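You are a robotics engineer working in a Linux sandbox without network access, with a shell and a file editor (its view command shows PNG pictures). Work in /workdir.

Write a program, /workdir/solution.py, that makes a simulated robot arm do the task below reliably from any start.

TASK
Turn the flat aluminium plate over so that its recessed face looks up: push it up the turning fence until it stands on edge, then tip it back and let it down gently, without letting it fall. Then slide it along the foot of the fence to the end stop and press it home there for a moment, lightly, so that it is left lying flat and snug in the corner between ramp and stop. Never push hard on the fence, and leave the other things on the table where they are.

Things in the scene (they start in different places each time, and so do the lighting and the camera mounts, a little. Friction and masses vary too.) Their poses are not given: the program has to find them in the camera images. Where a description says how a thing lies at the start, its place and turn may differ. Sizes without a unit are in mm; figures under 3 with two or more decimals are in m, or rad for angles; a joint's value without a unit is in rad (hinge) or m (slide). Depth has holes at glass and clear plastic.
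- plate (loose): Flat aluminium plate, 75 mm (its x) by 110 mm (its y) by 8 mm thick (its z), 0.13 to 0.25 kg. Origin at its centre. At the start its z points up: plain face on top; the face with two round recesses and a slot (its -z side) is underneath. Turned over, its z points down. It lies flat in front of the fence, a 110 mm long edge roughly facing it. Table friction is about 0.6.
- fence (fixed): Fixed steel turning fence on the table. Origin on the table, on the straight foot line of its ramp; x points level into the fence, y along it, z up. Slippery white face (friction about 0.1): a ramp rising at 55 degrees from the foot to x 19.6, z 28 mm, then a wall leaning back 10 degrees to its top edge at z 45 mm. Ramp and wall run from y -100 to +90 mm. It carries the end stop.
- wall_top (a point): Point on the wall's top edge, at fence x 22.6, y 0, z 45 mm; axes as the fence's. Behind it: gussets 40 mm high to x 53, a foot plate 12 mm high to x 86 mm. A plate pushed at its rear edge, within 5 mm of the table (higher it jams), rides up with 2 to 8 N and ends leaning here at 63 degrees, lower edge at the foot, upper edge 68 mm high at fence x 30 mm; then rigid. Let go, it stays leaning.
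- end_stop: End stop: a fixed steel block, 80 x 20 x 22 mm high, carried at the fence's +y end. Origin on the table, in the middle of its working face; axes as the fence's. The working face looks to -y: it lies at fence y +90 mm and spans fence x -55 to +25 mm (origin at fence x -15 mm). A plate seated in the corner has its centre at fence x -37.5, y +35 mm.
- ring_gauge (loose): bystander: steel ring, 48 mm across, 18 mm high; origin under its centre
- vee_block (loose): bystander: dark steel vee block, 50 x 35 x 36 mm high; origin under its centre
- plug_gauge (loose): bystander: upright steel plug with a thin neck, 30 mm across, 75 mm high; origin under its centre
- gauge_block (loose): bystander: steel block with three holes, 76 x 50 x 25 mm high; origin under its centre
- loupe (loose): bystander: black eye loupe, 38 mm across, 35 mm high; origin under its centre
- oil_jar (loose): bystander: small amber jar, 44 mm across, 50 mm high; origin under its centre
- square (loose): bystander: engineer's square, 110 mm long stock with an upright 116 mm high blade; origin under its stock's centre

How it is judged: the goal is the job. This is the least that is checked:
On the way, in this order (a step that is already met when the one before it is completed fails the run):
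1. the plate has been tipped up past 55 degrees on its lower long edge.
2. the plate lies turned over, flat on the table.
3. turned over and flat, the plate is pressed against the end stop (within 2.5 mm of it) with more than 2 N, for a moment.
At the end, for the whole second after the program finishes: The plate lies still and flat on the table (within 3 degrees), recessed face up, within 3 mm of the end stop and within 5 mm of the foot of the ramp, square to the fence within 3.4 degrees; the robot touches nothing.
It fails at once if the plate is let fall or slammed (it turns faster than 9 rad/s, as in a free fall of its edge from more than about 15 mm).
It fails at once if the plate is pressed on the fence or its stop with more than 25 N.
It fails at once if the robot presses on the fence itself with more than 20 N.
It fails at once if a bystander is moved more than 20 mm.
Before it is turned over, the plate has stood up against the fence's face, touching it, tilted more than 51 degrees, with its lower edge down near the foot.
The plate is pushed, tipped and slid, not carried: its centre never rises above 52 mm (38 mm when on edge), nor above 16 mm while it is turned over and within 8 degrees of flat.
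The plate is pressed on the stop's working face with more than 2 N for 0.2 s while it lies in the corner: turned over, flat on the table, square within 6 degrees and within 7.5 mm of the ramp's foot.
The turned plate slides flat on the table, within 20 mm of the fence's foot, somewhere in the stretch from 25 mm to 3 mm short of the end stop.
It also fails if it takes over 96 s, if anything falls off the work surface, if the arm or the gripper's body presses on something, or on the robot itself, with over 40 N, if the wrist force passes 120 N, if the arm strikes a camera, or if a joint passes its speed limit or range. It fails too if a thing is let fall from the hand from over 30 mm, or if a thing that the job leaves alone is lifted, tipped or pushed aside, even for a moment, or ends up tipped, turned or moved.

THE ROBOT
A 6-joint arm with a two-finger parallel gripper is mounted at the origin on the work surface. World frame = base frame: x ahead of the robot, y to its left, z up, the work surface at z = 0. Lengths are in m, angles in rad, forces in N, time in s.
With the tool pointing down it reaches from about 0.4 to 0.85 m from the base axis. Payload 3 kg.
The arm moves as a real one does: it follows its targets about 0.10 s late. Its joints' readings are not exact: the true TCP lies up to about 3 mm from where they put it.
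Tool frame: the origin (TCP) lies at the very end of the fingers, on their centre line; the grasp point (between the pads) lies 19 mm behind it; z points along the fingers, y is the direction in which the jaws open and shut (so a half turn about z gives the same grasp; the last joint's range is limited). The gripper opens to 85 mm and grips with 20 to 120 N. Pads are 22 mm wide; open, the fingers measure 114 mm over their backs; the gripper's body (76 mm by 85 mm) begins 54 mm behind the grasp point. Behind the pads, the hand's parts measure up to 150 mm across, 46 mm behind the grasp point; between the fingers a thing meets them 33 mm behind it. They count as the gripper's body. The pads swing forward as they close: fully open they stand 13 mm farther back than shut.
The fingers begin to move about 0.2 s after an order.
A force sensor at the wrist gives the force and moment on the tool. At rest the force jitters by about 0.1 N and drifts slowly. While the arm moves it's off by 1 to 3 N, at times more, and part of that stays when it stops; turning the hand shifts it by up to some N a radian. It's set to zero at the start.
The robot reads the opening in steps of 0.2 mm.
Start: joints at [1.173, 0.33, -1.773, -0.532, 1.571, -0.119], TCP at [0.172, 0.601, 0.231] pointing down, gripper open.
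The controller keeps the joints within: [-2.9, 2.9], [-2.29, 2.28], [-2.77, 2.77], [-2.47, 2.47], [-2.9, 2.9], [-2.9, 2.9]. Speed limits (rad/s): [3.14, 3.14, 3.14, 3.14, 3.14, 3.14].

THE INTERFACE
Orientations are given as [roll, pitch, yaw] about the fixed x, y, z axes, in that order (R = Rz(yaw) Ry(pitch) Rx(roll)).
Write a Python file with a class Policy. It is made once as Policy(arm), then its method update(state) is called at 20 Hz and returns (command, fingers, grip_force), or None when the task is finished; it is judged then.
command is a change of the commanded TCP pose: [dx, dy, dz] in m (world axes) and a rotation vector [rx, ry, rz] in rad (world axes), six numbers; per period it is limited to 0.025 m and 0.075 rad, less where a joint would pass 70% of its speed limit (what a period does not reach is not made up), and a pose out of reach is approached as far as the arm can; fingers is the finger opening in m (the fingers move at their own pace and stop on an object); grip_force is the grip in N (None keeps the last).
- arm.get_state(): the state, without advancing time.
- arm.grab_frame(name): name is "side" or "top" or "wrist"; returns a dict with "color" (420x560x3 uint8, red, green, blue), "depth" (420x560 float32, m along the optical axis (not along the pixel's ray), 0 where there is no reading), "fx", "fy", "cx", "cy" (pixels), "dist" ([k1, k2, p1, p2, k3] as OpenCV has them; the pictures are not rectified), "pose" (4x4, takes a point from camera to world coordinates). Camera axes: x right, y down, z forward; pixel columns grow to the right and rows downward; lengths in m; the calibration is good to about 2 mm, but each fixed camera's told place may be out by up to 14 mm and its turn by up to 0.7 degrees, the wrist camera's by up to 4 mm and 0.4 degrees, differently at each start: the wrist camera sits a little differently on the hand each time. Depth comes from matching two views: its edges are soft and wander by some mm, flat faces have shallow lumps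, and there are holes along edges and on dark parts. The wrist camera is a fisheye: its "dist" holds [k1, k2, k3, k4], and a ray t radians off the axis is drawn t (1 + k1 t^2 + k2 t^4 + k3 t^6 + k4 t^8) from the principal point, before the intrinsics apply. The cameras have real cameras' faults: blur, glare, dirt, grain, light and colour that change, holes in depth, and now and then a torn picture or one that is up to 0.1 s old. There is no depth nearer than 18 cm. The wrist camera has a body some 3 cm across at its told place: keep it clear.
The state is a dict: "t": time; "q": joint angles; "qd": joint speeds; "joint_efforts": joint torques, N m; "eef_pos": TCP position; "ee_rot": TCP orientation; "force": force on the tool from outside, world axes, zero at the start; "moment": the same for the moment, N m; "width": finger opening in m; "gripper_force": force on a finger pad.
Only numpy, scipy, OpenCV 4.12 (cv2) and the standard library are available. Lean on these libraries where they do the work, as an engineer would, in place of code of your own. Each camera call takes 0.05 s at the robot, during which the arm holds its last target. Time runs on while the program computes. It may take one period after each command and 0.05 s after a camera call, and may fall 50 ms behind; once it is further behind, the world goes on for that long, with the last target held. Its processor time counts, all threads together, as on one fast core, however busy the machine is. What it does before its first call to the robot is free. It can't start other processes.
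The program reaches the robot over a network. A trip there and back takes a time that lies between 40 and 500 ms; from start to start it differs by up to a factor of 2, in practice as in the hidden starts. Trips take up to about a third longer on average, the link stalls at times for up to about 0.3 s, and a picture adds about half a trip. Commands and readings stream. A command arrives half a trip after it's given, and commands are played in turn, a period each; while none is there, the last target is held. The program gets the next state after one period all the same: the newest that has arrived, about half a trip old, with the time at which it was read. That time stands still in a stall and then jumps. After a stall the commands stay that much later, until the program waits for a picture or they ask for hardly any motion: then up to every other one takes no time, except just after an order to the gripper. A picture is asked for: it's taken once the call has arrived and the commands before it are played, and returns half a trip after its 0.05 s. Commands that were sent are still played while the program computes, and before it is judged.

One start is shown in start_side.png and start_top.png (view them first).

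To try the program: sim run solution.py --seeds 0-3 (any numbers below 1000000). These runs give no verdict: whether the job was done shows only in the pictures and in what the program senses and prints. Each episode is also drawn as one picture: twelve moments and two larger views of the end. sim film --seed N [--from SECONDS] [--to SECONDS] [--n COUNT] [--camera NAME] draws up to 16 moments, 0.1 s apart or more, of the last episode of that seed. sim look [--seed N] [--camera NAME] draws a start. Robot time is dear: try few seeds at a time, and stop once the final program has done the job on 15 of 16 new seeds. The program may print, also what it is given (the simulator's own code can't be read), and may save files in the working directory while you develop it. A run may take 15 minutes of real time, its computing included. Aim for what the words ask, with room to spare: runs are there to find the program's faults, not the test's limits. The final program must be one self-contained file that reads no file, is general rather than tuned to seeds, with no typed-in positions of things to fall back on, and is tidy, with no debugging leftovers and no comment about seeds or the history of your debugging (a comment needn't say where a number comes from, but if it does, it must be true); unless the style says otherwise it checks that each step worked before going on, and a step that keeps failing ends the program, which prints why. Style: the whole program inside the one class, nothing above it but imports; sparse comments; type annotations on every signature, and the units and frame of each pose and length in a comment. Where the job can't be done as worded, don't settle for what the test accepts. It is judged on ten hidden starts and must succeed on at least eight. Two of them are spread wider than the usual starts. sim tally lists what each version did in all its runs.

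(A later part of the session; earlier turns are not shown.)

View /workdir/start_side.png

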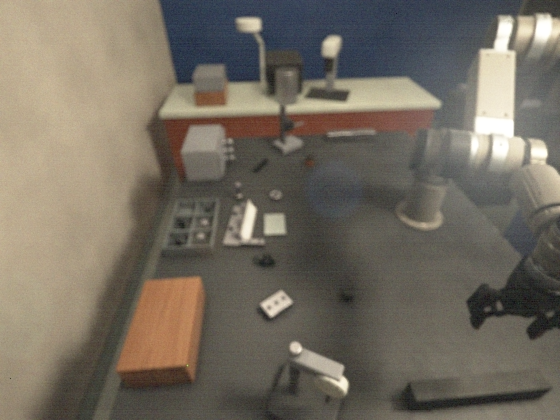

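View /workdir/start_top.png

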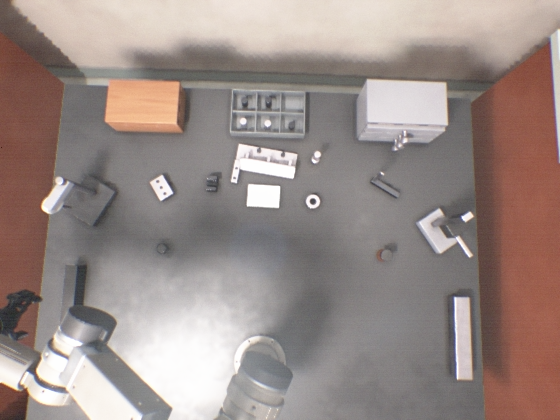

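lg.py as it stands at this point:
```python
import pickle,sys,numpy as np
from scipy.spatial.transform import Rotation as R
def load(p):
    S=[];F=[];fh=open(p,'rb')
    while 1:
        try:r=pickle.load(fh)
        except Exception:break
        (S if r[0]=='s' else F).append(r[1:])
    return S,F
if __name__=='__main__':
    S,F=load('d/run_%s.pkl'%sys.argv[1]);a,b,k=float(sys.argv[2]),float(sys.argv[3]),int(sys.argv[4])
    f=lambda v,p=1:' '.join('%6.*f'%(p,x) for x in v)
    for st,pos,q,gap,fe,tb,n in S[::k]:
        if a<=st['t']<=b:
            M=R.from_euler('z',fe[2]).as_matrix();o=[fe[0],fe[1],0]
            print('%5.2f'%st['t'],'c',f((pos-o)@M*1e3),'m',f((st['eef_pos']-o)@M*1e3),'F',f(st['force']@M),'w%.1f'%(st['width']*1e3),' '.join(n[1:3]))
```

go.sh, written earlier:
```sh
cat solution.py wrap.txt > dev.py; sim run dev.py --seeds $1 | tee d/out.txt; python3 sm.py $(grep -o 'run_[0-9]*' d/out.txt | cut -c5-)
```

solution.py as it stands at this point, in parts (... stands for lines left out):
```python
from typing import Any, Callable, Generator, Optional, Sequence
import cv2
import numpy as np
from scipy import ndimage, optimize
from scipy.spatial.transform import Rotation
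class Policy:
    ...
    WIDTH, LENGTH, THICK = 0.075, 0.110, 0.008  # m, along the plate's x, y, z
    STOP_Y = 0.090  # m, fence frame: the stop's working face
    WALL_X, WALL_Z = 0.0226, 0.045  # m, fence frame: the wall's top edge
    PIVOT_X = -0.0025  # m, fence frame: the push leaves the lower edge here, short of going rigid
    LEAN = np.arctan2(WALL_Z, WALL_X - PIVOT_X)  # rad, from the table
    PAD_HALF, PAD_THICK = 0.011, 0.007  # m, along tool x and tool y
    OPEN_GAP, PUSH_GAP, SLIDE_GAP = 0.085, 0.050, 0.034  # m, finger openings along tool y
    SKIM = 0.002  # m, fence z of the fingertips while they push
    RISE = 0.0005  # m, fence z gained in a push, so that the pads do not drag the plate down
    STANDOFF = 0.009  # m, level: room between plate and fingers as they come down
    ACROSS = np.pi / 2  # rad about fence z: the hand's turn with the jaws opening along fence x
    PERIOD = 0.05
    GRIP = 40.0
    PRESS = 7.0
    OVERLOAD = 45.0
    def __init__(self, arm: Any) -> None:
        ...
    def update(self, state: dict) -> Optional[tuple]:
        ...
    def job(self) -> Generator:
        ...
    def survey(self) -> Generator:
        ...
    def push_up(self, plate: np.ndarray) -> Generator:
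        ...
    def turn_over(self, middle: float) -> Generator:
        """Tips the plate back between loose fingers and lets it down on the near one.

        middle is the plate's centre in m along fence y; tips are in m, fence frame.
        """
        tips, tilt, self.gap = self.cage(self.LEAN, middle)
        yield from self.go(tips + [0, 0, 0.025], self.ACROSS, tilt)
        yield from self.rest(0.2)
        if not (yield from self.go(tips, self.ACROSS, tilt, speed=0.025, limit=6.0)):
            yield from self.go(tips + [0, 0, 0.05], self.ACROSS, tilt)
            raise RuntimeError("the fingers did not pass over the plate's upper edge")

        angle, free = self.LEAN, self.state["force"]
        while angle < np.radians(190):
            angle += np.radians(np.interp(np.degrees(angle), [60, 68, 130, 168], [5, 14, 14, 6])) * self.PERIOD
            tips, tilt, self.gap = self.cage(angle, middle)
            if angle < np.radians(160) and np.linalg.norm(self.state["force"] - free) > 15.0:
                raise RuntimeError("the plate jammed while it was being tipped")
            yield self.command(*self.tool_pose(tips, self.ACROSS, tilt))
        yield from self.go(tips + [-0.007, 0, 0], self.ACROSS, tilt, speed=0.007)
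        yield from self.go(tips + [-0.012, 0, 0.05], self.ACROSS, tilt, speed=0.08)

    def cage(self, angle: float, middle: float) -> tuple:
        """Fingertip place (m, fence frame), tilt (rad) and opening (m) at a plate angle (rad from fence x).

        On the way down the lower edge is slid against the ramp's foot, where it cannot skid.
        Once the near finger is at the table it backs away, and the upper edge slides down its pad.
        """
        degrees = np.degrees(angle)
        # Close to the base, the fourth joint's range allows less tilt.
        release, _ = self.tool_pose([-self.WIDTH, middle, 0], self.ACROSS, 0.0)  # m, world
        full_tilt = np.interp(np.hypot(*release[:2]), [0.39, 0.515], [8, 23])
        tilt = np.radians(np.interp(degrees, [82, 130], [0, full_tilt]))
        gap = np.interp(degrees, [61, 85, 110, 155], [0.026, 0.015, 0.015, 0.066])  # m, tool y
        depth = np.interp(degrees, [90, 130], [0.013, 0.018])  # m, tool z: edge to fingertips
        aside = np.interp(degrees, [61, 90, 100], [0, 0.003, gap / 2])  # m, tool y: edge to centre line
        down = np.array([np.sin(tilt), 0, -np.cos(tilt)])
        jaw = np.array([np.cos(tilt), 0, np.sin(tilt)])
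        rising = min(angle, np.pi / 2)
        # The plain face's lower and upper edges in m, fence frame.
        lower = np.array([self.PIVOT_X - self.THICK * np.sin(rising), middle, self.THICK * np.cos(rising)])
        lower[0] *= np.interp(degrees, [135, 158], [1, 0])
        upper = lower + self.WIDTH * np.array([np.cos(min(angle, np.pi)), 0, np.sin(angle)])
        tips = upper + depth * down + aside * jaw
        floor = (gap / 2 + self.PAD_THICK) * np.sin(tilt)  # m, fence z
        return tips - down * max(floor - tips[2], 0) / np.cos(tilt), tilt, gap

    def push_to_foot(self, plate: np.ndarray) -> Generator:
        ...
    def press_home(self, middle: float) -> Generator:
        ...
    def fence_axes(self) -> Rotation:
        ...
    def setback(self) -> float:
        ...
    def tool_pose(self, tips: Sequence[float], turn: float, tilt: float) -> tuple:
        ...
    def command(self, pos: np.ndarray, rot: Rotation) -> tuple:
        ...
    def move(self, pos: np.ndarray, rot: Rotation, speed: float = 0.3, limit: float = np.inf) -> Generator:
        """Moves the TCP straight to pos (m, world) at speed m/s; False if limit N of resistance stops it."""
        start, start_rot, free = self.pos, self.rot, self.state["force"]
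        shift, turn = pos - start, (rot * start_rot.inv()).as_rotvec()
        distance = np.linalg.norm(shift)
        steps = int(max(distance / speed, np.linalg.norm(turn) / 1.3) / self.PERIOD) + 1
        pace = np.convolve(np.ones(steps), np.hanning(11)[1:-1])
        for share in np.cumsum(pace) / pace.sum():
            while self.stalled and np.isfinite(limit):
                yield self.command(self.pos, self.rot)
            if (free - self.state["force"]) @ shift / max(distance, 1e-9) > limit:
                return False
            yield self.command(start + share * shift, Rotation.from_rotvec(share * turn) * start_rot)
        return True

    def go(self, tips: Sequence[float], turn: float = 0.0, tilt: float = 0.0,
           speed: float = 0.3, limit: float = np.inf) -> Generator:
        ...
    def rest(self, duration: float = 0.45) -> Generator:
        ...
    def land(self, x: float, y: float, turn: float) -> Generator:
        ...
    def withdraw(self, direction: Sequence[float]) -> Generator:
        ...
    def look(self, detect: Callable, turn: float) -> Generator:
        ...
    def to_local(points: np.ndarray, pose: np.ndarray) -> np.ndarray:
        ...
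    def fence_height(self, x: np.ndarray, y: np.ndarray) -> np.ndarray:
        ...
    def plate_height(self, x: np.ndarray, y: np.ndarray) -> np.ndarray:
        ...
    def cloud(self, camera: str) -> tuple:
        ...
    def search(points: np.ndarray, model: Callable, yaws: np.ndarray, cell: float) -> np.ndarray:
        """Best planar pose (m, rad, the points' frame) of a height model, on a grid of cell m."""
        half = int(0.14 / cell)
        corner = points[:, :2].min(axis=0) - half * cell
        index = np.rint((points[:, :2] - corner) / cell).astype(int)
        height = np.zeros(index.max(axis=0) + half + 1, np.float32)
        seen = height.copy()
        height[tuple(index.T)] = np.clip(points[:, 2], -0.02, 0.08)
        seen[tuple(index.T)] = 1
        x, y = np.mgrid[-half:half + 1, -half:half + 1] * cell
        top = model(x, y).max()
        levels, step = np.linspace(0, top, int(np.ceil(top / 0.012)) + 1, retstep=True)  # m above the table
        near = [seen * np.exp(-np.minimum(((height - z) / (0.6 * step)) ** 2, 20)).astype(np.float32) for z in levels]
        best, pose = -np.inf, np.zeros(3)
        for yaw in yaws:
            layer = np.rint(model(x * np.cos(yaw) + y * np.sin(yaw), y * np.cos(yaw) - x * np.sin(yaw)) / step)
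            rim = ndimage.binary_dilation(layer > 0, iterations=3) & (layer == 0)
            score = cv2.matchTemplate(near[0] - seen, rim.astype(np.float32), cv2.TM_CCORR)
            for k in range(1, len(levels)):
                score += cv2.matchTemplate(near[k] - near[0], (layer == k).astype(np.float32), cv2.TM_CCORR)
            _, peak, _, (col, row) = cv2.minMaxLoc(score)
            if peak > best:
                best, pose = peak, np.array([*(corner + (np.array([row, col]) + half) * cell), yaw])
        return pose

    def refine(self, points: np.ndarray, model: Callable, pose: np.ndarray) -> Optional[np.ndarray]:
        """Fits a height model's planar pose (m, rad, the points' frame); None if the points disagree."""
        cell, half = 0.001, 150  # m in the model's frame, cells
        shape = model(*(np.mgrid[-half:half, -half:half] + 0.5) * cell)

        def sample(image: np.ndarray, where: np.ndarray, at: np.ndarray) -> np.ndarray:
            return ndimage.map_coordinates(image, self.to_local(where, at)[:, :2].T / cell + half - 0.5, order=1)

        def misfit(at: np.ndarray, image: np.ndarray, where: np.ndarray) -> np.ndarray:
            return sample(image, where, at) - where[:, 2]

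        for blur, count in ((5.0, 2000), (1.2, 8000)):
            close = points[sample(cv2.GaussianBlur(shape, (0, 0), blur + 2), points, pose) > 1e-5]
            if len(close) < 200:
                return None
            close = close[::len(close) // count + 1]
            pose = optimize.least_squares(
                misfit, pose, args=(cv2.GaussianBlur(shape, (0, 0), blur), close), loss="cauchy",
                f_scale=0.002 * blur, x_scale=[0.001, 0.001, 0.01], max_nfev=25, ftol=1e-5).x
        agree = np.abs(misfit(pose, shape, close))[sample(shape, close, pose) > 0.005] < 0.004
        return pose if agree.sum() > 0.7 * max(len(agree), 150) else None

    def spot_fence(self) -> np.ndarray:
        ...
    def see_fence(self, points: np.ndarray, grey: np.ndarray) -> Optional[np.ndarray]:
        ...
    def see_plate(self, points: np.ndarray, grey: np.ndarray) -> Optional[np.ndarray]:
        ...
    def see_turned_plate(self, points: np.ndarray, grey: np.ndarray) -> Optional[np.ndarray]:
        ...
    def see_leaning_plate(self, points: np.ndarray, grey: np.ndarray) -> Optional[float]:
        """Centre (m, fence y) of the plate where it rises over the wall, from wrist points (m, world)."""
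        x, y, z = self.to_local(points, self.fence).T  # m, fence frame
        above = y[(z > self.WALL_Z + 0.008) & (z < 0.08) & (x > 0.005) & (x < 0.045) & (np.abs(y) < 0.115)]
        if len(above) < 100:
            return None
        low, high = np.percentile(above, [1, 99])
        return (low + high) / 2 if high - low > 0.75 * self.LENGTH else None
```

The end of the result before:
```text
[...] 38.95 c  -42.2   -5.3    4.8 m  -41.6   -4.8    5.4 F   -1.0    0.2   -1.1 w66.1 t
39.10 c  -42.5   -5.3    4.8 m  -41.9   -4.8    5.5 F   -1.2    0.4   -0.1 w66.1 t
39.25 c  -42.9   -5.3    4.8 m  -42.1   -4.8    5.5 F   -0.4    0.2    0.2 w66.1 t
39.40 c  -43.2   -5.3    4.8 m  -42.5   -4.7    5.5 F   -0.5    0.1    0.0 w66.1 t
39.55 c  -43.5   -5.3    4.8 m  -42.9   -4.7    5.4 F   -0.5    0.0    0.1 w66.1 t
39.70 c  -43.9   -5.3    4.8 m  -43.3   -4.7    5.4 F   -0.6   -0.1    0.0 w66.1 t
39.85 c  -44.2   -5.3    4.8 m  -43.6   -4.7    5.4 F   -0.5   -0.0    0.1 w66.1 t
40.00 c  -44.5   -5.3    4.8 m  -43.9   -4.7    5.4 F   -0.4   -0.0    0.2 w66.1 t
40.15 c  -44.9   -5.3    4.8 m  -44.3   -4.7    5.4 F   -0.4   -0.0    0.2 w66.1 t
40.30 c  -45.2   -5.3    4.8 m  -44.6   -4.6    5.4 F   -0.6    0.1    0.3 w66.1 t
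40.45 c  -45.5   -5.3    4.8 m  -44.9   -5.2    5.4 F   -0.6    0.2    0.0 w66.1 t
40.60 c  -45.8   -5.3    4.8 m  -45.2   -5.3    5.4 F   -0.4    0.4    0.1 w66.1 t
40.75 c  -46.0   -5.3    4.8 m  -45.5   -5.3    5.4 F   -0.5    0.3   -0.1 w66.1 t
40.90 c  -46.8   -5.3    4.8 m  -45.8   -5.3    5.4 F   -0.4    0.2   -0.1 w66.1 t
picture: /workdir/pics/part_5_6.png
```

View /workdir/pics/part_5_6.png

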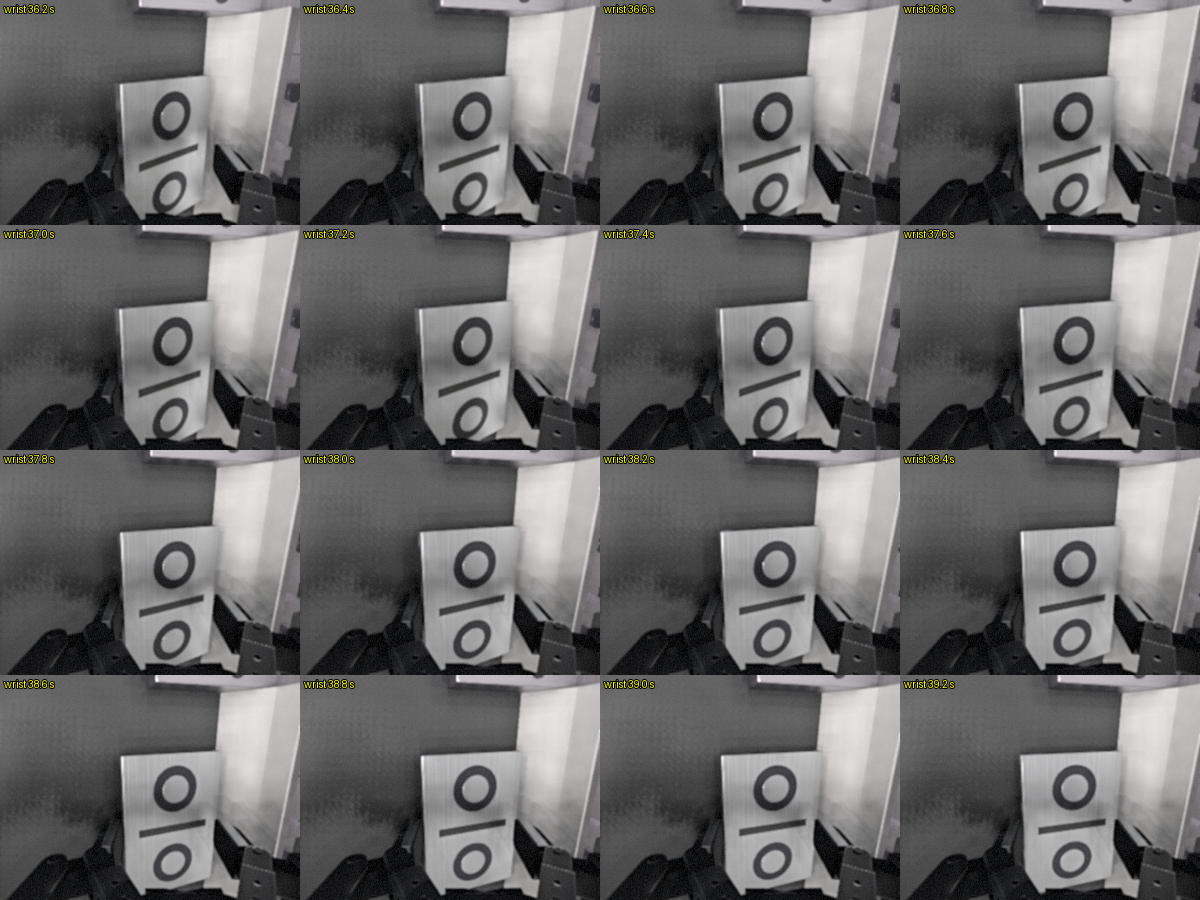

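```bash
cd /workdir; python3 - <<'E'
s=open('solution.py').read()
def rep(a,b):
    global s
    assert a in s,a
    s=s.replace(a,b)
rep("[135, 158], [1, 0]","[144, 164], [1, 0.08]")
rep('''        angle, free = self.LEAN, self.state["force"]
''','''        angle, free = self.LEAN, self.state["force"]
        give = 0.0  # m, along fence -x: backed off to ease a squeeze against the ramp
''')
rep('''            if angle < np.radians(160) and np.linalg.norm(self.state["force"] - free) > 15.0:
                raise RuntimeError("the plate jammed while it was being tipped")
''','''            load = self.fence_axes().inv().apply(self.state["force"] - free)
            if angle > np.radians(144):
                give += 0.0006 * self.PERIOD * np.clip(-load[0] - 3.0, 0, 6)
            elif np.linalg.norm(load) > 15.0:
                raise RuntimeError("the plate jammed while it was being tipped")
            tips[0] -= give
''')
rep('''        steps = int(max(distance / speed, np.linalg.norm(turn) / 1.3) / self.PERIOD) + 1
''','''        duration = max(distance / speed, abs(turn[2]) / 1.3) + np.linalg.norm(turn[:2]) / 0.6
        steps = int(duration / self.PERIOD) + 1
''')
open('solution.py','w').write(s)
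E
cat >> sm.py <<'E'
    g=[s for s in S if len(s[6])==2 and s[6][1].startswith('turn_over')];M=R.from_euler('z',fe[2]).as_matrix()
    g=g[-150:];f=np.array([s[0]['force']@M for s in g]);f-=f[-8:].mean(0)
    def tip(s):
        r=R.from_euler('xyz',s[0]['ee_rot']);w=s[0]['width'];return (s[0]['eef_pos']+r.apply([0,-w/2,-.013*(w/.085)**2.7])-[fe[0],fe[1],s[5]])@M*1e3
    i=max(range(40,140),key=lambda i:f[i:i+10,2].mean()-f[i-10:i,2].mean()+.5*np.clip(f[i:i+10,0],-1,1).mean()-.5*np.clip(f[i-10:i,0],-1,1).mean())
    print('   release t=%.2f inner tip'%g[i][0]['t'],tip(g[i]).round(1),'load before',f[i-10:i].mean(0).round(2),'squeeze %.1f'%-f[:,0].min())
E
sed -i 's/| tee d\/out.txt;/| tee d\/out.txt | grep -v -e "^    fence.*\\] \\[" -e drawn;/' go.sh; sed -i 's/>4: print/>8.5: print/' sm.py; sh go.sh 6-9
```

```text
seed 6: ran (57.7 s, 0.12 s of it while the program computed)
  peaks (forces smoothed over 0.04 s; joint_speed as a share of its limit): {'wrist_N': 21.92, 'joint_speed': 0.56}
  printed:
    LOG d/run_359355
    plate [-0.0707 -0.0063 -0.0652] ring 383 252.0 590 252.0 mount [0.0009 0.0022] table 0.0000 t 7.2
    lean -0.005323465769750235 795 0.0275 0.0664
    plate [-0.0382 -0.0059  0.0011] ring 396 152.0 620 248.0 mount [0.0009 0.0022] table 0.0002 t 45.0
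    plate [-0.0395  0.0339  0.0032] ring 447 133.0 684 244.0 mount [0.0009 0.0022] table 0.0002 t 56.2
    Plate seated: 2.0 mm from the foot, 1.1 mm from the stop, 0.2 degrees off square, pressed with 6.7 N.
seed 7: ran (60.02 s, 0.06 s of it while the program computed)
  peaks (forces smoothed over 0.04 s; joint_speed as a share of its limit): {'wrist_N': 26.0, 'joint_speed': 0.49}
  printed:
    LOG d/run_316404
    plate [-0.1016  0.001   0.13  ] ring 340 176.0 531 165.0 mount [ 0.001  -0.0007] table 0.0000 t 7.0
    lean 0.0031328561333981535 860 0.0274 0.0667
    plate [-0.0379  0.0028  0.0036] ring 400 56.0 621 140.0 mount [ 0.001  -0.0007] table 0.0001 t 47.1
    plate [-0.0392  0.034   0.0014] ring 455 56.0 692 141.0 mount [ 0.001  -0.0007] table 0.0001 t 58.5
    Plate seated: 1.7 mm from the foot, 1.0 mm from the stop, 0.1 degrees off square, pressed with 6.4 N.
seed 8: ran (59.28 s, 0.06 s of it while the program computed)
  peaks (forces smoothed over 0.04 s; joint_speed as a share of its limit): {'wrist_N': 25.54, 'joint_speed': 0.41}
  printed:
    LOG d/run_357549
    plate [-0.0759 -0.0133 -0.0488] ring 378 213.0 566 206.0 mount [-0.    -0.001] table 0.0000 t 7.1
    lean -0.012067913862997107 763 0.0273 0.0665
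    plate [-0.0385 -0.0126  0.0003] ring 371 88.0 578 208.0 mount [-0.    -0.001] table -0.0000 t 45.4
    plate [-0.0391  0.0343 -0.0048] ring 456 76.0 694 185.0 mount [-0.    -0.001] table -0.0000 t 57.8
    Plate seated: 1.6 mm from the foot, 0.7 mm from the stop, -0.3 degrees off square, pressed with 6.6 N.
seed 9: ran (59.5 s, 0.06 s of it while the program computed)
  peaks (forces smoothed over 0.04 s; joint_speed as a share of its limit): {'wrist_N': 17.74, 'joint_speed': 0.4}
  printed:
    LOG d/run_341203
    plate [-0.0826  0.0026  0.1694] ring 369 205.0 578 204.0 mount [0.0009 0.0013] table 0.0000 t 7.6
    lean 0.005904644702562151 811 0.0288 0.066
    plate [-0.039   0.0048  0.0018] ring 414 127.0 633 200.0 mount [0.0009 0.0013] table 0.0001 t 46.1
    plate [-0.0389  0.0348  0.0041] ring 454 125.0 696 202.0 mount [0.0009 0.0013] table 0.0001 t 58.0
    Plate seated: 1.4 mm from the foot, 0.2 mm from the stop, 0.2 degrees off square, pressed with 6.4 N.
4 run
359355
   push_up:130        13.0-13.1 peak@13.1 [-7.3 -0.5 15.2]
   push_up:132        13.2-13.6 peak@13.3 [-10.1   0.   19.4]
   push_up:136        17.1-21.4 peak@21.4 [-6.5 -0.7  9. ]
   push_up:137        21.4-22.7 peak@21.4 [-6.5 -0.7  9. ]
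   r=0.531 qmin [-0.25 -0.15 -2.66 -2.29  1.57 -1.78] qmax [ 1.17  1.08 -1.68 -0.38  1.59  0.04]
   release t=38.75 inner tip [-75.4  -5.    2.5] load before [-0.58 -0.11 -1.3 ] squeeze 1.6
316404
   push_up:130        13.0-13.2 peak@13.2 [-8.5 -3.7 17.7]
   push_up:132        13.3-13.7 peak@13.5 [-11.4  -5.7  22.9]
   push_up:136        19.3-23.3 peak@21.1 [-6.4 -0.4  5.6]
   r=0.564 qmin [ 0.03 -0.02 -2.61 -2.25  1.45 -1.43] qmax [ 1.17  1.1  -1.68 -0.38  1.57  0.31]
   release t=40.62 inner tip [-75.8   3.4   3.1] load before [-0.44  0.32 -0.48] squeeze 5.6
357549
   push_up:130        13.1-13.3 peak@13.3 [-10.5   0.6  15.4]
   push_up:132        13.3-13.7 peak@13.4 [-14.7  -0.4  20.7]
   push_up:133        13.8-14.2 peak@13.8 [-14.7  -0.4  20.6]
   r=0.662 qmin [ 0.05  0.12 -2.26 -2.05  1.56 -1.68] qmax [ 1.17  1.09 -1.68 -0.38  1.57  0.08]
   release t=39.18 inner tip [-76.3 -12.2   3. ] load before [-0.52  0.07 -0.7 ] squeeze 1.8
341203
   push_up:130        13.4-13.5 peak@13.5 [-9.2  1.7 14.3]
   push_up:132        13.6-14.0 peak@13.6 [-9.8  1.9 14.8]
   r=0.636 qmin [-0.28 -0.04 -2.35 -2.1   1.57 -2.01] qmax [ 1.17  1.08 -1.68 -0.38  1.72 -0.12]
   release t=39.86 inner tip [-76.1   5.8   3. ] load before [-0.31  0.26 -0.57] squeeze 1.6
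```

```bash
cd /workdir; cat > mg.py <<'E'
from lg import *
import glob
ns={};exec(open('solution.py').read().replace("yaw])\n        return pose\n","yaw])\n        return pose,best\n"),ns)
for p in sorted(glob.glob('d/run_*.pkl')):
    S,F=load(p)
    class A:
        def get_state(s): return S[0][0]
        def grab_frame(s,n): return F[0][1]
    P=ns['Policy'](A());a,b=P.spot_fence();c,_=P.cloud('top');c=c[np.linalg.norm(c[:,:2]-a[:2],axis=1)>.13];P.cloud=lambda n:(c,0)
    a2,b2=P.spot_fence();print(p,(a-S[-1][4]).round(3),round(b),'next',a2.round(2),round(b2))
E
python3 mg.py; sed -n 50,225p solution.py; awk 'length>120' solution.py
```

```text
d/run_316404.pkl [-0.014 -0.003  0.014] 109 next [ 0.56  0.86 -0.73] 1
d/run_321619.pkl [-0.005  0.009 -0.03 ] 124 next [0.52 0.8  0.73] 0
d/run_324315.pkl [-0.002 -0.002 -0.019] 121 next [0.53 0.82 0.42] 1
d/run_335726.pkl [ 0.004 -0.005 -0.01 ] 123 next [ 0.82 -0.8  -0.84] 0
d/run_340061.pkl [ 0.009 -0.005 -0.017] 143 next [0.71 0.68 0.73] 0
d/run_341203.pkl [ 0.013  0.004 -0.048] 113 next [ 0.16 -0.04 -0.94] 0
d/run_349019.pkl [ 0.014 -0.004  0.016] 112 next [0.18 0.87 0.21] 1
d/run_352160.pkl [ 0.003 -0.003 -0.055] 114 next [ 0.36 -0.89 -0.73] 0
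d/run_357549.pkl [ 0.004 -0.008 -0.05 ] 137 next [ 0.14 -0.07  1.05] 0
d/run_359355.pkl [-0.008  0.01  -0.058] 126 next [0.47 0.77 0.94] 1
                raise RuntimeError("the hand ran into something")
            return next(self.script, None)
        except RuntimeError as fault:
            print(f"Giving up: {fault}.")
            return None

    # The job

    def job(self) -> Generator:
        yield from self.survey()
        for _ in range(2):
            plate = yield from self.look(self.see_plate, 0.0)  # planar pose (m, rad), fence frame
            if plate is None:
                raise RuntimeError("no plate lies in front of the fence")
            yield from self.push_up(plate)
            middle = yield from self.look(self.see_leaning_plate, self.ACROSS)  # m, fence y
            if middle is not None:
                break
        else:
            raise RuntimeError("the plate does not stay leaning on the fence")

        yield from self.turn_over(middle)
        plate = yield from self.look(self.see_turned_plate, self.ACROSS)
        if plate is None:
            raise RuntimeError("the plate is not lying flat with its recesses up")

        for _ in range(2):
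            if plate[0] < -self.WIDTH / 2 - 0.0025 or abs(plate[2]) > 0.03:
                yield from self.push_to_foot(plate)
            pressed = yield from self.press_home(plate[1])
            plate = yield from self.look(self.see_turned_plate, self.ACROSS)
            if plate is None:
                raise RuntimeError("the plate is not lying flat after the slide")
            to_foot = -self.WIDTH / 2 - plate[0]  # m, along fence x
            to_stop = self.STOP_Y - self.LENGTH / 2 - plate[1]  # m, along fence y
            report = (f"{to_foot * 1000:.1f} mm from the foot, {to_stop * 1000:.1f} mm from the stop, "
                      f"{np.degrees(plate[2]):.1f} degrees off square, pressed with {pressed:.1f} N")
            if pressed > 4.0 and to_foot < 0.0035 and to_stop < 0.0025 and abs(plate[2]) < 0.04:
                print(f"Plate seated: {report}.")
                return
            if self.state["t"] > 74:  # too late for another try
                break
        raise RuntimeError(f"the plate is not seated: {report}")

    def survey(self) -> Generator:
        """Finds the fence; two wrist views a quarter turn apart also give the camera's offset."""
        for _ in range(2):
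            self.fence = self.spot_fence()
            yield from self.move(np.array([*self.pos[:2], 0.28]), self.rot)  # m, world
            across = yield from self.look(self.see_fence, self.ACROSS)  # planar pose (m, rad), world
            across_axes = self.rot.as_matrix()[:2, :2]
            along = yield from self.look(self.see_fence, 0.0)  # planar pose (m, rad), world
            along_axes = self.rot.as_matrix()[:2, :2]
            if across is not None and along is not None:
                mount = np.linalg.solve(across_axes - along_axes, (across - along)[:2])  # m, tool frame
                if np.linalg.norm(mount) < 0.010 and abs(across[2] - along[2]) < 0.03:
                    self.mount[:2] = mount
                    self.fence = np.array([*(along[:2] - along_axes @ mount), (across[2] + along[2]) / 2])
                    return
            yield from self.go([-0.15, 0.30, 0.28], self.ACROSS)  # m, fence frame: out of the top view
        raise RuntimeError("the fence was not found")

    def push_up(self, plate: np.ndarray) -> Generator:
        """Squares the plate (planar pose, m, rad, fence frame) and pushes it up the fence."""
        self.gap = self.PUSH_GAP
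        yaw = plate[2]
        ahead = np.array([np.cos(yaw), np.sin(yaw)])
        # Fingertip places in m, fence frame.
        touch = plate[:2] - (self.WIDTH / 2 + self.PAD_HALF) * ahead
        start = touch - self.STANDOFF * ahead
        foot_x = -self.WIDTH - self.PAD_HALF
        end_x = self.PIVOT_X - self.THICK * np.sin(self.LEAN) - self.PAD_HALF
        steer = 0.3 * abs(foot_x - touch[0])
        y = plate[1] + np.clip(np.clip(plate[1], -0.025, 0.005) - plate[1], -steer, steer)

        yield from self.go([*start, 0.03], yaw)
        yield from self.go([*start, 0.006], yaw, speed=0.04)
        yield from self.rest()
        if (yield from self.go([*start, -0.007], yaw, speed=0.0025, limit=3.0)):
            raise RuntimeError("the fingers did not find the table")
        yield from self.rest(0.2)
        self.table = self.state["eef_pos"][2] + self.setback()
        yield from self.go([*start, self.SKIM], yaw)
        yield from self.rest()

        if (yield from self.go([foot_x, y, self.SKIM + self.RISE], speed=0.016, limit=14.0)):
            yield from self.go([end_x, y, self.SKIM + self.RISE], speed=0.018, limit=14.0)
        yield from self.withdraw([-1, 0, 0])

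    def turn_over(self, middle: float) -> Generator:
        """Tips the plate back between loose fingers and lets it down on the near one.

        middle is the plate's centre in m along fence y; tips are in m, fence frame.
        """
        tips, tilt, self.gap = self.cage(self.LEAN, middle)
        yield from self.go(tips + [0, 0, 0.025], self.ACROSS, tilt)
        yield from self.rest(0.2)
        if not (yield from self.go(tips, self.ACROSS, tilt, speed=0.025, limit=6.0)):
            yield from self.go(tips + [0, 0, 0.05], self.ACROSS, tilt)
            raise RuntimeError("the fingers did not pass over the plate's upper edge")

        angle, free = self.LEAN, self.state["force"]
        give = 0.0  # m, along fence -x: backed off to ease a squeeze against the ramp
        while angle < np.radians(190):
            angle += np.radians(np.interp(np.degrees(angle), [60, 68, 130, 168], [5, 14, 14, 6])) * self.PERIOD
            tips, tilt, self.gap = self.cage(angle, middle)
            load = self.fence_axes().inv().apply(self.state["force"] - free)
            if angle > np.radians(144):
                give += 0.0006 * self.PERIOD * np.clip(-load[0] - 3.0, 0, 6)
            elif np.linalg.norm(load) > 15.0:
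                raise RuntimeError("the plate jammed while it was being tipped")
            tips[0] -= give
            yield self.command(*self.tool_pose(tips, self.ACROSS, tilt))
        yield from self.go(tips + [-0.007, 0, 0], self.ACROSS, tilt, speed=0.007)
        yield from self.go(tips + [-0.012, 0, 0.05], self.ACROSS, tilt, speed=0.08)

    def cage(self, angle: float, middle: float) -> tuple:
        """Fingertip place (m, fence frame), tilt (rad) and opening (m) at a plate angle (rad from fence x).

        On the way down the lower edge is slid against the ramp's foot, where it cannot skid.
        Once the near finger is at the table it backs away, and the upper edge slides down its pad.
        """
        degrees = np.degrees(angle)
        # Close to the base, the fourth joint's range allows less tilt.
        release, _ = self.tool_pose([-self.WIDTH, middle, 0], self.ACROSS, 0.0)  # m, world
        full_tilt = np.interp(np.hypot(*release[:2]), [0.39, 0.515], [8, 23])
        tilt = np.radians(np.interp(degrees, [82, 130], [0, full_tilt]))
        gap = np.interp(degrees, [61, 85, 110, 155], [0.026, 0.015, 0.015, 0.066])  # m, tool y
        depth = np.interp(degrees, [90, 130], [0.013, 0.018])  # m, tool z: edge to fingertips
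        aside = np.interp(degrees, [61, 90, 100], [0, 0.003, gap / 2])  # m, tool y: edge to centre line
        down = np.array([np.sin(tilt), 0, -np.cos(tilt)])
        jaw = np.array([np.cos(tilt), 0, np.sin(tilt)])
        rising = min(angle, np.pi / 2)
        # The plain face's lower and upper edges in m, fence frame.
        lower = np.array([self.PIVOT_X - self.THICK * np.sin(rising), middle, self.THICK * np.cos(rising)])
        lower[0] *= np.interp(degrees, [144, 164], [1, 0.08])
        upper = lower + self.WIDTH * np.array([np.cos(min(angle, np.pi)), 0, np.sin(angle)])
        tips = upper + depth * down + aside * jaw
        floor = (gap / 2 + self.PAD_THICK) * np.sin(tilt)  # m, fence z
        return tips - down * max(floor - tips[2], 0) / np.cos(tilt), tilt, gap

    def push_to_foot(self, plate: np.ndarray) -> Generator:
        """Pushes the lying plate (planar pose, m, rad, fence frame) square against the ramp's foot."""
        self.gap = self.PUSH_GAP
        # Fingertip places in m, fence frame.
        x, y = plate[0] - self.WIDTH / 2 - self.PAD_HALF - self.STANDOFF, plate[1]
        yield from self.land(x, y, 0.0)
        yield from self.go([-self.WIDTH - self.PAD_HALF, y, self.SKIM + self.RISE], speed=0.012, limit=10.0)
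        yield from self.rest(0.3)
        yield from self.withdraw([-1, 0, 0])

    def press_home(self, middle: float) -> Generator:
        """Slides the plate from middle (m, fence y) to the stop; returns the force held there."""
        self.gap = self.SLIDE_GAP
        # Fingertip places in m, fence frame.
        x, home_y = -self.WIDTH / 2, self.STOP_Y - self.LENGTH - self.PAD_HALF
        yield from self.land(x, middle - self.LENGTH / 2 - self.PAD_HALF - self.STANDOFF, self.ACROSS)
        free, way = self.state["force"], self.fence_axes().apply([0, 1, 0])
        yield from self.go([x, home_y - 0.003, self.SKIM + self.RISE], self.ACROSS, speed=0.022, limit=8.0)

        farthest, _ = self.tool_pose([x, home_y + 0.007, self.SKIM], self.ACROSS, 0.0)  # m, world
        held, deadline = [], self.state["t"] + 10.0
        while len(held) < 14 and (farthest - self.pos) @ way > 0 and self.state["t"] < deadline:
            force = (free - self.state["force"]) @ way
            speed = 0.0  # m/s, along fence y
            if not self.stalled:
                speed = np.interp(force, [2.0, 4.0, self.PRESS], [0.002, 0.0008, 0.0])
                held = held + [force] if force > self.PRESS - 1.5 else []
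            yield self.command(self.pos + speed * self.PERIOD * way, self.rot)
        yield from self.withdraw([0, -1, 0])
        return float(np.median(held)) if len(held) > 6 else 0.0

    # Motion

    def fence_axes(self) -> Rotation:
        return Rotation.from_euler("z", self.fence[2])
```

```bash
cd /workdir; python3 - <<'E'
s=open('solution.py').read()
def rep(a,b):
    global s
    assert a in s,a
    s=s.replace(a,b)
rep('''        if (yield from self.go([foot_x, y, self.SKIM + self.RISE], speed=0.016, limit=14.0)):
            yield from self.go([end_x, y, self.SKIM + self.RISE], speed=0.018, limit=14.0)
        yield from self.withdraw([-1, 0, 0])
''','''        for x in (foot_x, end_x):
            for _ in range(3):
                if (yield from self.go([x, y, self.SKIM + self.RISE], speed=0.016, limit=14.0)):
                    break
                jam_x = self.to_local(self.state["eef_pos"], self.fence)[0]  # m, fence frame
                yield from self.go([jam_x - 0.004, y, self.SKIM])
                yield from self.rest()
                if jam_x > x - 0.002:
                    break
            else:
                raise RuntimeError("the plate jams on its way up the fence")
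        yield from self.withdraw([-1, 0, 0])
''')
rep('''        above = y[(z > self.WALL_Z + 0.008) & (z < 0.08) & (x > 0.005) & (x < 0.045) & (np.abs(y) < 0.115)]
        if len(above) < 100:
            return None
        low, high = np.percentile(above, [1, 99])
''','''        above = (z > self.WALL_Z + 0.008) & (z < 0.08) & (x > 0.005) & (x < 0.045) & (np.abs(y) < 0.115)
        if above.sum() < 100 or np.percentile(z[above], 95) < 0.063:
            return None
        low, high = np.percentile(y[above], [1, 99])
''')
open('solution.py','w').write(s)
E
sed -i 's/>8.5: print/>9.5 and not 11<g[i][0]["t"]<14.6: print/' sm.py; sh go.sh 100-105
```

```text
seed 100: ran (58.1 s, 0.07 s of it while the program computed)
  peaks (forces smoothed over 0.04 s; joint_speed as a share of its limit): {'wrist_N': 14.87, 'joint_speed': 0.55}
  printed:
    LOG d/run_353194
    plate [-0.0712 -0.0073  0.1638] ring 367 217.0 571 225.0 mount [-0.0019  0.0002] table 0.0000 t 7.0
    lean -0.0069299395591763055 790 0.0276 0.0664
    plate [-0.0381 -0.007   0.0014] ring 390 90.0 584 201.0 mount [-0.0019  0.0002] table 0.0002 t 44.9
    plate [-0.0383  0.0339 -0.006 ] ring 449 87.0 682 197.0 mount [-0.0019  0.0002] table 0.0002 t 56.6
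    Plate seated: 0.8 mm from the foot, 1.1 mm from the stop, -0.3 degrees off square, pressed with 7.4 N.
seed 101: ran (60.68 s, 0.06 s of it while the program computed)
  peaks (forces smoothed over 0.04 s; joint_speed as a share of its limit): {'wrist_N': 20.72, 'joint_speed': 0.41}
  printed:
    LOG d/run_336460
    plate [-0.1016  0.0026 -0.0499] ring 310 168.0 512 182.0 mount [-0.0007  0.0007] table 0.0000 t 7.7
    lean 0.006088903470719605 806 0.0276 0.0663
    plate [-0.0387  0.0046  0.0085] ring 393 66.0 620 164.0 mount [-0.0007  0.0007] table 0.0001 t 47.8
    plate [-0.0388  0.0347  0.0032] ring 445 56.0 689 146.0 mount [-0.0007  0.0007] table 0.0001 t 59.2
    Plate seated: 1.3 mm from the foot, 0.3 mm from the stop, 0.2 degrees off square, pressed with 6.3 N.
seed 102: ran (59.8 s, 0.07 s of it while the program computed)
  peaks (forces smoothed over 0.04 s; joint_speed as a share of its limit): {'wrist_N': 22.2, 'joint_speed': 0.67}
  printed:
    LOG d/run_338316
    plate [-0.0844 -0.011   0.0223] ring 345 81.0 534 81.0 mount [ 0.0022 -0.0004] table 0.0000 t 7.6
    lean -0.008226729769710683 897 0.0266 0.0681
    plate [-0.038  -0.009  -0.0062] ring 375 40.0 537 80.0 mount [ 0.0022 -0.0004] table 0.0002 t 46.4
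    plate [-0.04    0.0343 -0.0046] ring 423 31.0 677 70.0 mount [ 0.0022 -0.0004] table 0.0002 t 58.2
    Plate seated: 2.5 mm from the foot, 0.7 mm from the stop, -0.3 degrees off square, pressed with 7.7 N.
seed 103: ran (60.19 s, 0.05 s of it while the program computed)
  peaks (forces smoothed over 0.04 s; joint_speed as a share of its limit): {'wrist_N': 16.26, 'joint_speed': 0.45}
  printed:
    LOG d/run_343894
    plate [-0.0762 -0.0221  0.0639] ring 364 241.0 581 241.0 mount [-0.0006  0.0021] table 0.0000 t 7.2
    lean -0.019570491431162934 785 0.0275 0.0664
    plate [-0.0381 -0.0211 -0.0038] ring 375 130.0 587 249.0 mount [-0.0006  0.0021] table 0.0002 t 45.9
    plate [-0.0385  0.0344 -0.0082] ring 442 118.0 684 240.0 mount [-0.0006  0.0021] table 0.0002 t 58.7
    Plate seated: 1.0 mm from the foot, 0.6 mm from the stop, -0.5 degrees off square, pressed with 6.9 N.
seed 104: ran (60.23 s, 0.05 s of it while the program computed)
  peaks (forces smoothed over 0.04 s; joint_speed as a share of its limit): {'wrist_N': 15.09, 'joint_speed': 0.47}
  printed:
    LOG d/run_357060
    plate [-0.0982 -0.0031 -0.0356] ring 350 160.0 540 162.0 mount [-0.0014 -0.0008] table 0.0000 t 7.4
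    lean -0.0019226008087465316 842 0.0274 0.0665
    plate [-0.0384 -0.0019  0.003 ] ring 388 70.0 573 161.0 mount [-0.0014 -0.0008] table 0.0002 t 47.1
    plate [-0.0388  0.0341 -0.0026] ring 443 58.0 659 138.0 mount [-0.0014 -0.0008] table 0.0002 t 58.8
    Plate seated: 1.3 mm from the foot, 0.9 mm from the stop, -0.1 degrees off square, pressed with 6.6 N.
seed 105: ran (61.75 s)
  peaks (forces smoothed over 0.04 s; joint_speed as a share of its limit): {'wrist_N': 26.68, 'joint_speed': 0.42}
  printed:
    LOG d/run_335228
    plate [-0.0975 -0.0186  0.0081] ring 352 247.0 555 248.0 mount [0.0016 0.004 ] table 0.0000 t 7.5
    lean -0.014120362841693268 794 0.0275 0.0666
    plate [-0.0381 -0.0152  0.0006] ring 376 132.0 591 250.0 mount [0.0016 0.004 ] table 0.0001 t 47.8
    plate [-0.0395  0.034   0.0003] ring 431 136.0 648 252.0 mount [0.0016 0.004 ] table 0.0001 t 60.2
    Plate seated: 2.0 mm from the foot, 1.0 mm from the stop, 0.0 degrees off square, pressed with 6.5 N.
6 run
353194
   r=0.527 qmin [-0.06 -0.09 -2.65 -2.24  1.47 -1.41] qmax [ 1.17  1.06 -1.68 -0.38  1.57  0.35]
   release t=38.77 inner tip [-75.8  -6.4   2.5] load before [-0.68  0.12 -0.49] squeeze 2.5
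336460
   r=0.622 qmin [-0.46 -0.18 -2.45 -2.12  1.57 -2.1 ] qmax [ 1.17  1.08 -1.68 -0.38  1.76 -0.12]
   release t=41.58 inner tip [-76.2   6.3   3.4] load before [-0.78 -0.16 -1.  ] squeeze 1.6
338316
   push_up:146        22.8-24.2 peak@23.2 [-12.7  -0.3   7.6]
   turn_over:171      29.2-42.0 peak@37.5 [-13.7  -0.2   3.3]
   r=0.508 qmin [-0.38 -0.23 -2.77 -2.28  1.57 -1.87] qmax [ 1.17  1.07 -1.68 -0.38  1.61 -0.11]
   release t=37.11 inner tip [-65.2  -8.6  11.3] load before [-2.05  0.63  0.01] squeeze 13.7
343894
   r=0.585 qmin [-0.21 -0.04 -2.5  -2.28  1.57 -1.97] qmax [ 1.17  1.13 -1.68 -0.38  1.7  -0.12]
   release t=39.36 inner tip [-75.7 -19.7   3.3] load before [-0.48  0.1  -0.63] squeeze 1.4
357060
   push_up:137        14.1-23.4 peak@20.7 [-11.4  -0.5   5.8]
   r=0.587 qmin [-0.31 -0.12 -2.57 -2.31  1.57 -1.7 ] qmax [ 1.17  1.14 -1.68 -0.38  1.57  0.06]
   release t=40.76 inner tip [-76.1  -2.    3.4] load before [-0.54 -0.06 -0.8 ] squeeze 1.7
335228
   r=0.612 qmin [-0.28 -0.05 -2.49 -2.21  1.57 -1.88] qmax [ 1.17  1.11 -1.68 -0.38  1.66 -0.12]
   release t=41.51 inner tip [-75.8 -14.1   3.4] load before [-0.81  0.05 -0.98] squeeze 1.5
```

```bash
cd /workdir; python3 - <<'E'
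import numpy as np
from scipy.optimize import least_squares
c=np.array([.3619,.3148,.2327+.2268j,.2754])
def ik(R_,z,t):
    rr=np.sqrt(R_**2-.0742**2)
    def f(x):
        e=np.r_[np.exp(1j*np.array([x[0],x[0]-x[1],x[0]-x[1]+x[2]])),1]@c-z-1j*rr;return [e.real,e.imag,x[0]-x[1]+x[2]-np.pi/2+np.radians(t)]
    return least_squares(f,[.8,-2.4,-1.6]).x.round(2)
for r in [.30,.32,.34,.35,.36,.37,.38,.39,.40]:
    t=np.interp(r,[.31,.395],[-18,0]);print(r,round(t,1),ik(r,0,t),ik(r,.035,t))
s=open('solution.py').read()
def rep(a,b):
    global s
    assert a in s,a
    s=s.replace(a,b)
a=s.index("        yield from self.go([*start, 0.03], yaw)");b=s.index("        for x in (foot_x, end_x)")
s=s[:a]+"        yield from self.touch_down(start, yaw)\n"+s[b:]
rep('''    def turn_over(''','''    def touch_down(self, place: np.ndarray, turn: float) -> Generator:
        """Feels the table's height at place (x, y in m, fence frame) and rises to pushing height."""
        # Close to the base, the elbow's range is only enough with the hand leaning outwards.
        spot, _ = self.tool_pose([*place, 0], turn, 0.0)  # m, world
        tilt = np.radians(np.interp(np.hypot(*spot[:2]), [0.31, 0.395], [-18, 0]))
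        yield from self.go([*place, 0.035], turn, tilt, speed=0.18)
        slope = np.abs(self.rot.as_matrix()[2])
        dip = slope[:2] @ [self.PAD_HALF, self.gap / 2 + self.PAD_THICK]  # m, fence -z: to the lowest pad corner
        yield from self.go([*place, dip + 0.006], turn, tilt, speed=0.04)
        yield from self.rest()
        if (yield from self.go([*place, dip - 0.007], turn, tilt, speed=0.0025, limit=3.0)):
            raise RuntimeError("the fingers did not find the table")
        yield from self.rest(0.2)
        self.table = self.state["eef_pos"][2] + slope[2] * self.setback() - dip
        yield from self.go([*place, dip + self.SKIM], turn, tilt)
        yield from self.rest()

    def turn_over(''')
rep("self.land(x, middle","self.land(x - 0.001, middle")
rep("        # Fingertip places in m, fence frame.\n        x, home_y","        # Fingertip places in m, fence frame; the path closes in on the foot a little.\n        x, home_y")
rep("home_y - 0.003","home_y - 0.004")
open('solution.py','w').write(s)
E
sh go.sh 102; python3 lg.py 338316 13 24 4 | cut -c1-90
```

```text
0.3 -18.0 [ 0.45 -2.75 -1.31] [ 0.2  -2.73 -1.04]
0.32 -15.9 [ 0.48 -2.72 -1.35] [ 0.25 -2.7  -1.1 ]
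0.34 -11.6 [ 0.57 -2.72 -1.51] [ 0.33 -2.71 -1.27]
0.35 -9.5 [ 0.61 -2.71 -1.59] [ 0.38 -2.71 -1.35]
0.36 -7.4 [ 0.66 -2.71 -1.67] [ 0.43 -2.71 -1.44]
0.37 -5.3 [ 0.71 -2.7  -1.74] [ 0.48 -2.71 -1.53]
0.38 -3.2 [ 0.75 -2.69 -1.82] [ 0.53 -2.71 -1.61]
0.39 -1.1 [ 0.8  -2.68 -1.89] [ 0.58 -2.7  -1.69]
0.4 0.0 [ 0.81 -2.66 -1.9 ] [ 0.6  -2.68 -1.71]
seed 102: ran (61.73 s, 0.07 s of it while the program computed)
  peaks (forces smoothed over 0.04 s; joint_speed as a share of its limit): {'wrist_N': 20.58, 'joint_speed': 0.54}
  printed:
    LOG d/run_338316
    plate [-0.0844 -0.011   0.0223] ring 345 81.0 534 81.0 mount [ 0.0022 -0.0004] table 0.0000 t 7.6
    lean -0.007834329363947554 816 0.0272 0.0667
    plate [-0.0379 -0.0079  0.0007] ring 351 39.0 551 82.0 mount [ 0.0022 -0.0004] table -0.0007 t 47.8
    plate [-0.0394  0.0348 -0.    ] ring 392 32.0 692 70.0 mount [ 0.0022 -0.0004] table -0.0007 t 60.2
    Plate seated: 1.9 mm from the foot, 0.2 mm from the stop, -0.0 degrees off square, pressed with 7.4 N.
1 run
338316
   push_up:125        7.6-15.5 peak@15.0 [-8.9  2.  18.7]
   push_up:128        15.6-24.1 peak@20.5 [-8.2  0.3  6.9]
   r=0.508 qmin [-0.38 -0.23 -2.71 -2.29  1.55 -1.87] qmax [ 1.17  1.07 -1.68 -0.38  1.61 -0.11]
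   release t=41.00 inner tip [-75.3  -6.5   2.2] load before [-2.05  0.29 -2.4 ] squeeze 8.1
13.07 c -142.2  -12.3   -0.3 m -142.1  -12.1    1.1 F   -0.0    0.4   -0.1 w50.0 push_up:1
13.27 c -142.2  -12.3   -0.8 m -142.1  -12.1    0.6 F   -0.3    0.4    0.3 w50.0 push_up:1
13.47 c -142.2  -12.3   -1.3 m -142.1  -12.1    0.1 F   -0.1    0.3    0.0 w50.0 push_up:1
13.66 c -142.2  -12.3   -1.8 m -142.1  -12.1   -0.4 F   -0.2    0.4    0.1 w50.0 push_up:1
13.86 c -142.2  -12.3   -2.2 m -142.1  -12.1   -0.9 F   -0.3    0.3    0.3 w50.0 push_up:1
14.07 c -142.2  -12.3   -2.7 m -142.1  -12.1   -1.4 F   -0.2    0.4    0.2 w50.0 push_up:1
14.27 c -142.2  -12.3   -3.2 m -142.1  -12.1   -1.9 F   -0.3    0.5    0.1 w50.0 push_up:1
14.47 c -142.2  -12.3   -3.5 m -142.0  -12.1   -2.3 F   -2.3    0.9    6.7 w50.0 push_up:1
14.67 c -142.2  -12.3   -3.4 m -141.9  -12.1   -2.5 F   -8.1    1.7   17.7 w50.0 push_up:1
14.87 c -142.2  -12.3   -1.7 m -141.9  -12.1   -2.5 F   -8.7    1.8   18.7 w50.0 push_up:1
15.07 c -142.2  -12.3   -0.5 m -141.9  -12.1   -2.5 F   -9.2    1.9   13.7 w50.0 push_up:1
15.27 c -142.2  -12.3   -0.5 m -141.8  -12.2   -1.1 F   -0.1    0.5   -0.1 w50.0 push_up:1
15.47 c -142.2  -12.3   -0.5 m -141.5  -12.2   -0.1 F    0.0    0.1   -0.1 w50.0 push_up:1
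15.66 c -141.9  -12.3   -0.5 m -141.4  -12.2    0.2 F    0.1    0.3    0.1 w50.0 push_up:1
15.87 c -139.9  -12.2   -0.6 m -141.4  -12.2    0.2 F    0.1    0.4    0.1 w50.0 push_up:1
16.07 c -136.9  -12.2   -0.6 m -141.4  -12.2    0.2 F    0.1    0.3    0.2 w50.0 push_up:1
16.27 c -133.8  -12.1   -0.6 m -138.7  -12.7    0.5 F   -0.3    0.2   -0.2 w50.0 push_up:1
16.47 c -130.8  -12.0   -0.7 m -135.0  -13.4    0.2 F    0.1    0.2    0.1 w50.0 push_up:1
16.67 c -127.8  -12.0   -0.7 m -131.9  -13.2   -0.1 F   -2.0    0.5    1.9 w50.0 push_up:1
16.87 c -124.7  -11.9   -0.8 m -128.7  -12.8   -0.2 F   -1.7   -0.5    0.9 w50.0 push_up:1
17.07 c -121.7  -11.8   -0.8 m -125.5  -12.0   -0.2 F   -1.6   -0.1    0.7 w50.0 push_up:1
17.27 c -118.7  -11.7   -0.9 m -122.4  -11.6   -0.2 F   -1.3    0.1    0.1 w50.0 push_up:1
17.46 c -115.6  -11.7   -0.9 m -119.6  -11.5   -0.3 F   -1.0    0.4   -0.4 w50.0 push_up:1
17.67 c -112.6  -11.6   -0.9 m -116.4  -11.4   -0.3 F   -0.8    0.5   -0.6 w50.0 push_up:1
17.87 c -109.5  -11.5   -1.0 m -113.3  -11.4   -0.4 F   -1.0    0.5   -0.8 w50.0 push_up:1
18.07 c -106.5  -11.5   -1.0 m -110.3  -11.3   -0.4 F   -1.3   -0.1   -0.5 w50.0 push_up:1
18.27 c -103.5  -11.4   -1.1 m -107.2  -11.3   -0.4 F   -0.8    0.3   -0.5 w50.0 push_up:1
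18.47 c -100.4  -11.3   -1.1 m -104.2  -11.2   -0.5 F   -0.5   -0.1   -0.2 w50.0 push_up:1
18.67 c  -97.4  -11.3   -1.2 m -101.2  -11.1   -0.5 F   -1.2    0.4   -0.4 w50.0 push_up:1
18.87 c  -94.4  -11.2   -1.2 m  -98.1  -11.0   -0.6 F   -0.8    0.5   -0.2 w50.0 push_up:1
19.06 c  -91.3  -11.1   -1.2 m  -95.3  -11.0   -0.6 F   -0.9    0.2   -0.6 w50.0 push_up:1
19.27 c  -88.3  -11.1   -1.3 m  -92.1  -10.9   -0.7 F   -0.6    0.1   -0.7 w50.0 push_up:1
19.47 c  -86.2  -11.0   -1.3 m  -89.0  -10.8   -0.7 F   -0.5    0.4   -0.6 w50.0 push_up:1
19.67 c  -86.0  -11.0   -1.3 m  -86.5  -10.8   -0.7 F   -0.6    0.3   -0.7 w50.0 push_up:1
19.87 c  -84.9  -11.0   -1.3 m  -86.1  -10.8   -0.8 F   -4.7    0.1    2.1 w50.0 push_up:1
20.07 c  -82.0  -11.0   -1.3 m  -85.0  -10.8   -0.5 F   -3.1   -0.0   -1.1 w50.0 push_up:1
20.27 c  -78.8  -11.0   -1.3 m  -82.6  -10.8   -1.1 F   -5.9   -0.2    4.5 w50.0 push_up:1
20.47 c  -75.6  -11.0   -1.3 m  -80.8  -10.6   -2.8 F   -8.2    0.3    6.9 w50.0 push_up:1
20.67 c  -72.4  -11.0   -1.3 m  -77.5  -10.6   -2.7 F   -4.2    0.2    1.7 w50.0 push_up:1
20.86 c  -69.2  -11.0   -1.3 m  -73.9  -10.7   -1.8 F   -2.5    0.4   -1.5 w50.0 push_up:1
21.07 c  -66.0  -11.0   -1.3 m  -70.1  -10.8   -1.0 F   -2.0    0.1   -1.4 w50.0 push_up:1
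21.27 c  -62.8  -11.0   -1.3 m  -66.8  -10.8   -0.8 F   -2.2    0.2   -0.9 w50.0 push_up:1
21.47 c  -59.6  -11.0   -1.3 m  -63.7  -10.8   -0.8 F   -5.3    0.4   -1.5 w50.0 push_up:1
21.67 c  -56.4  -11.0   -1.3 m  -60.6  -10.8   -0.9 F   -3.1    0.4   -2.3 w50.0 push_up:1
21.86 c  -53.2  -11.0   -1.3 m  -57.4  -10.8   -0.7 F   -2.7    0.4   -2.3 w50.0 push_up:1
22.07 c  -50.0  -11.0   -1.3 m  -54.0  -10.8   -0.7 F   -2.1    0.5   -2.1 w50.0 push_up:1
22.27 c  -46.9  -11.0   -1.3 m  -50.6  -10.8   -0.6 F   -1.1    0.0   -0.7 w50.0 push_up:1
22.47 c  -43.7  -11.0   -1.3 m  -47.6  -10.8   -0.7 F   -1.1    0.1   -0.9 w50.0 push_up:1
22.67 c  -40.5  -11.0   -1.3 m  -44.7  -10.8   -0.7 F   -1.3    0.8   -1.2 w50.0 push_up:1
22.86 c  -37.3  -11.0   -1.3 m  -41.6  -10.6   -0.7 F   -1.5    0.5   -1.3 w50.0 push_up:1
23.07 c  -34.1  -11.0   -1.3 m  -38.3  -10.5   -0.8 F   -1.3    0.3   -1.0 w50.0 push_up:1
23.27 c  -30.9  -11.0   -1.3 m  -35.1  -10.6   -0.7 F   -1.3    0.4   -0.5 w50.0 push_up:1
23.47 c  -27.7  -11.0   -1.3 m  -31.9  -10.6   -0.7 F   -1.9    0.0    0.1 w50.0 push_up:1
23.67 c  -24.5  -11.0   -1.3 m  -28.7  -10.6   -0.7 F   -1.9    0.4   -0.2 w50.0 push_up:1
23.87 c  -21.5  -11.0   -1.3 m  -25.5  -10.6   -0.8 F   -1.9    0.3   -0.3 w50.0 push_up:1
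```

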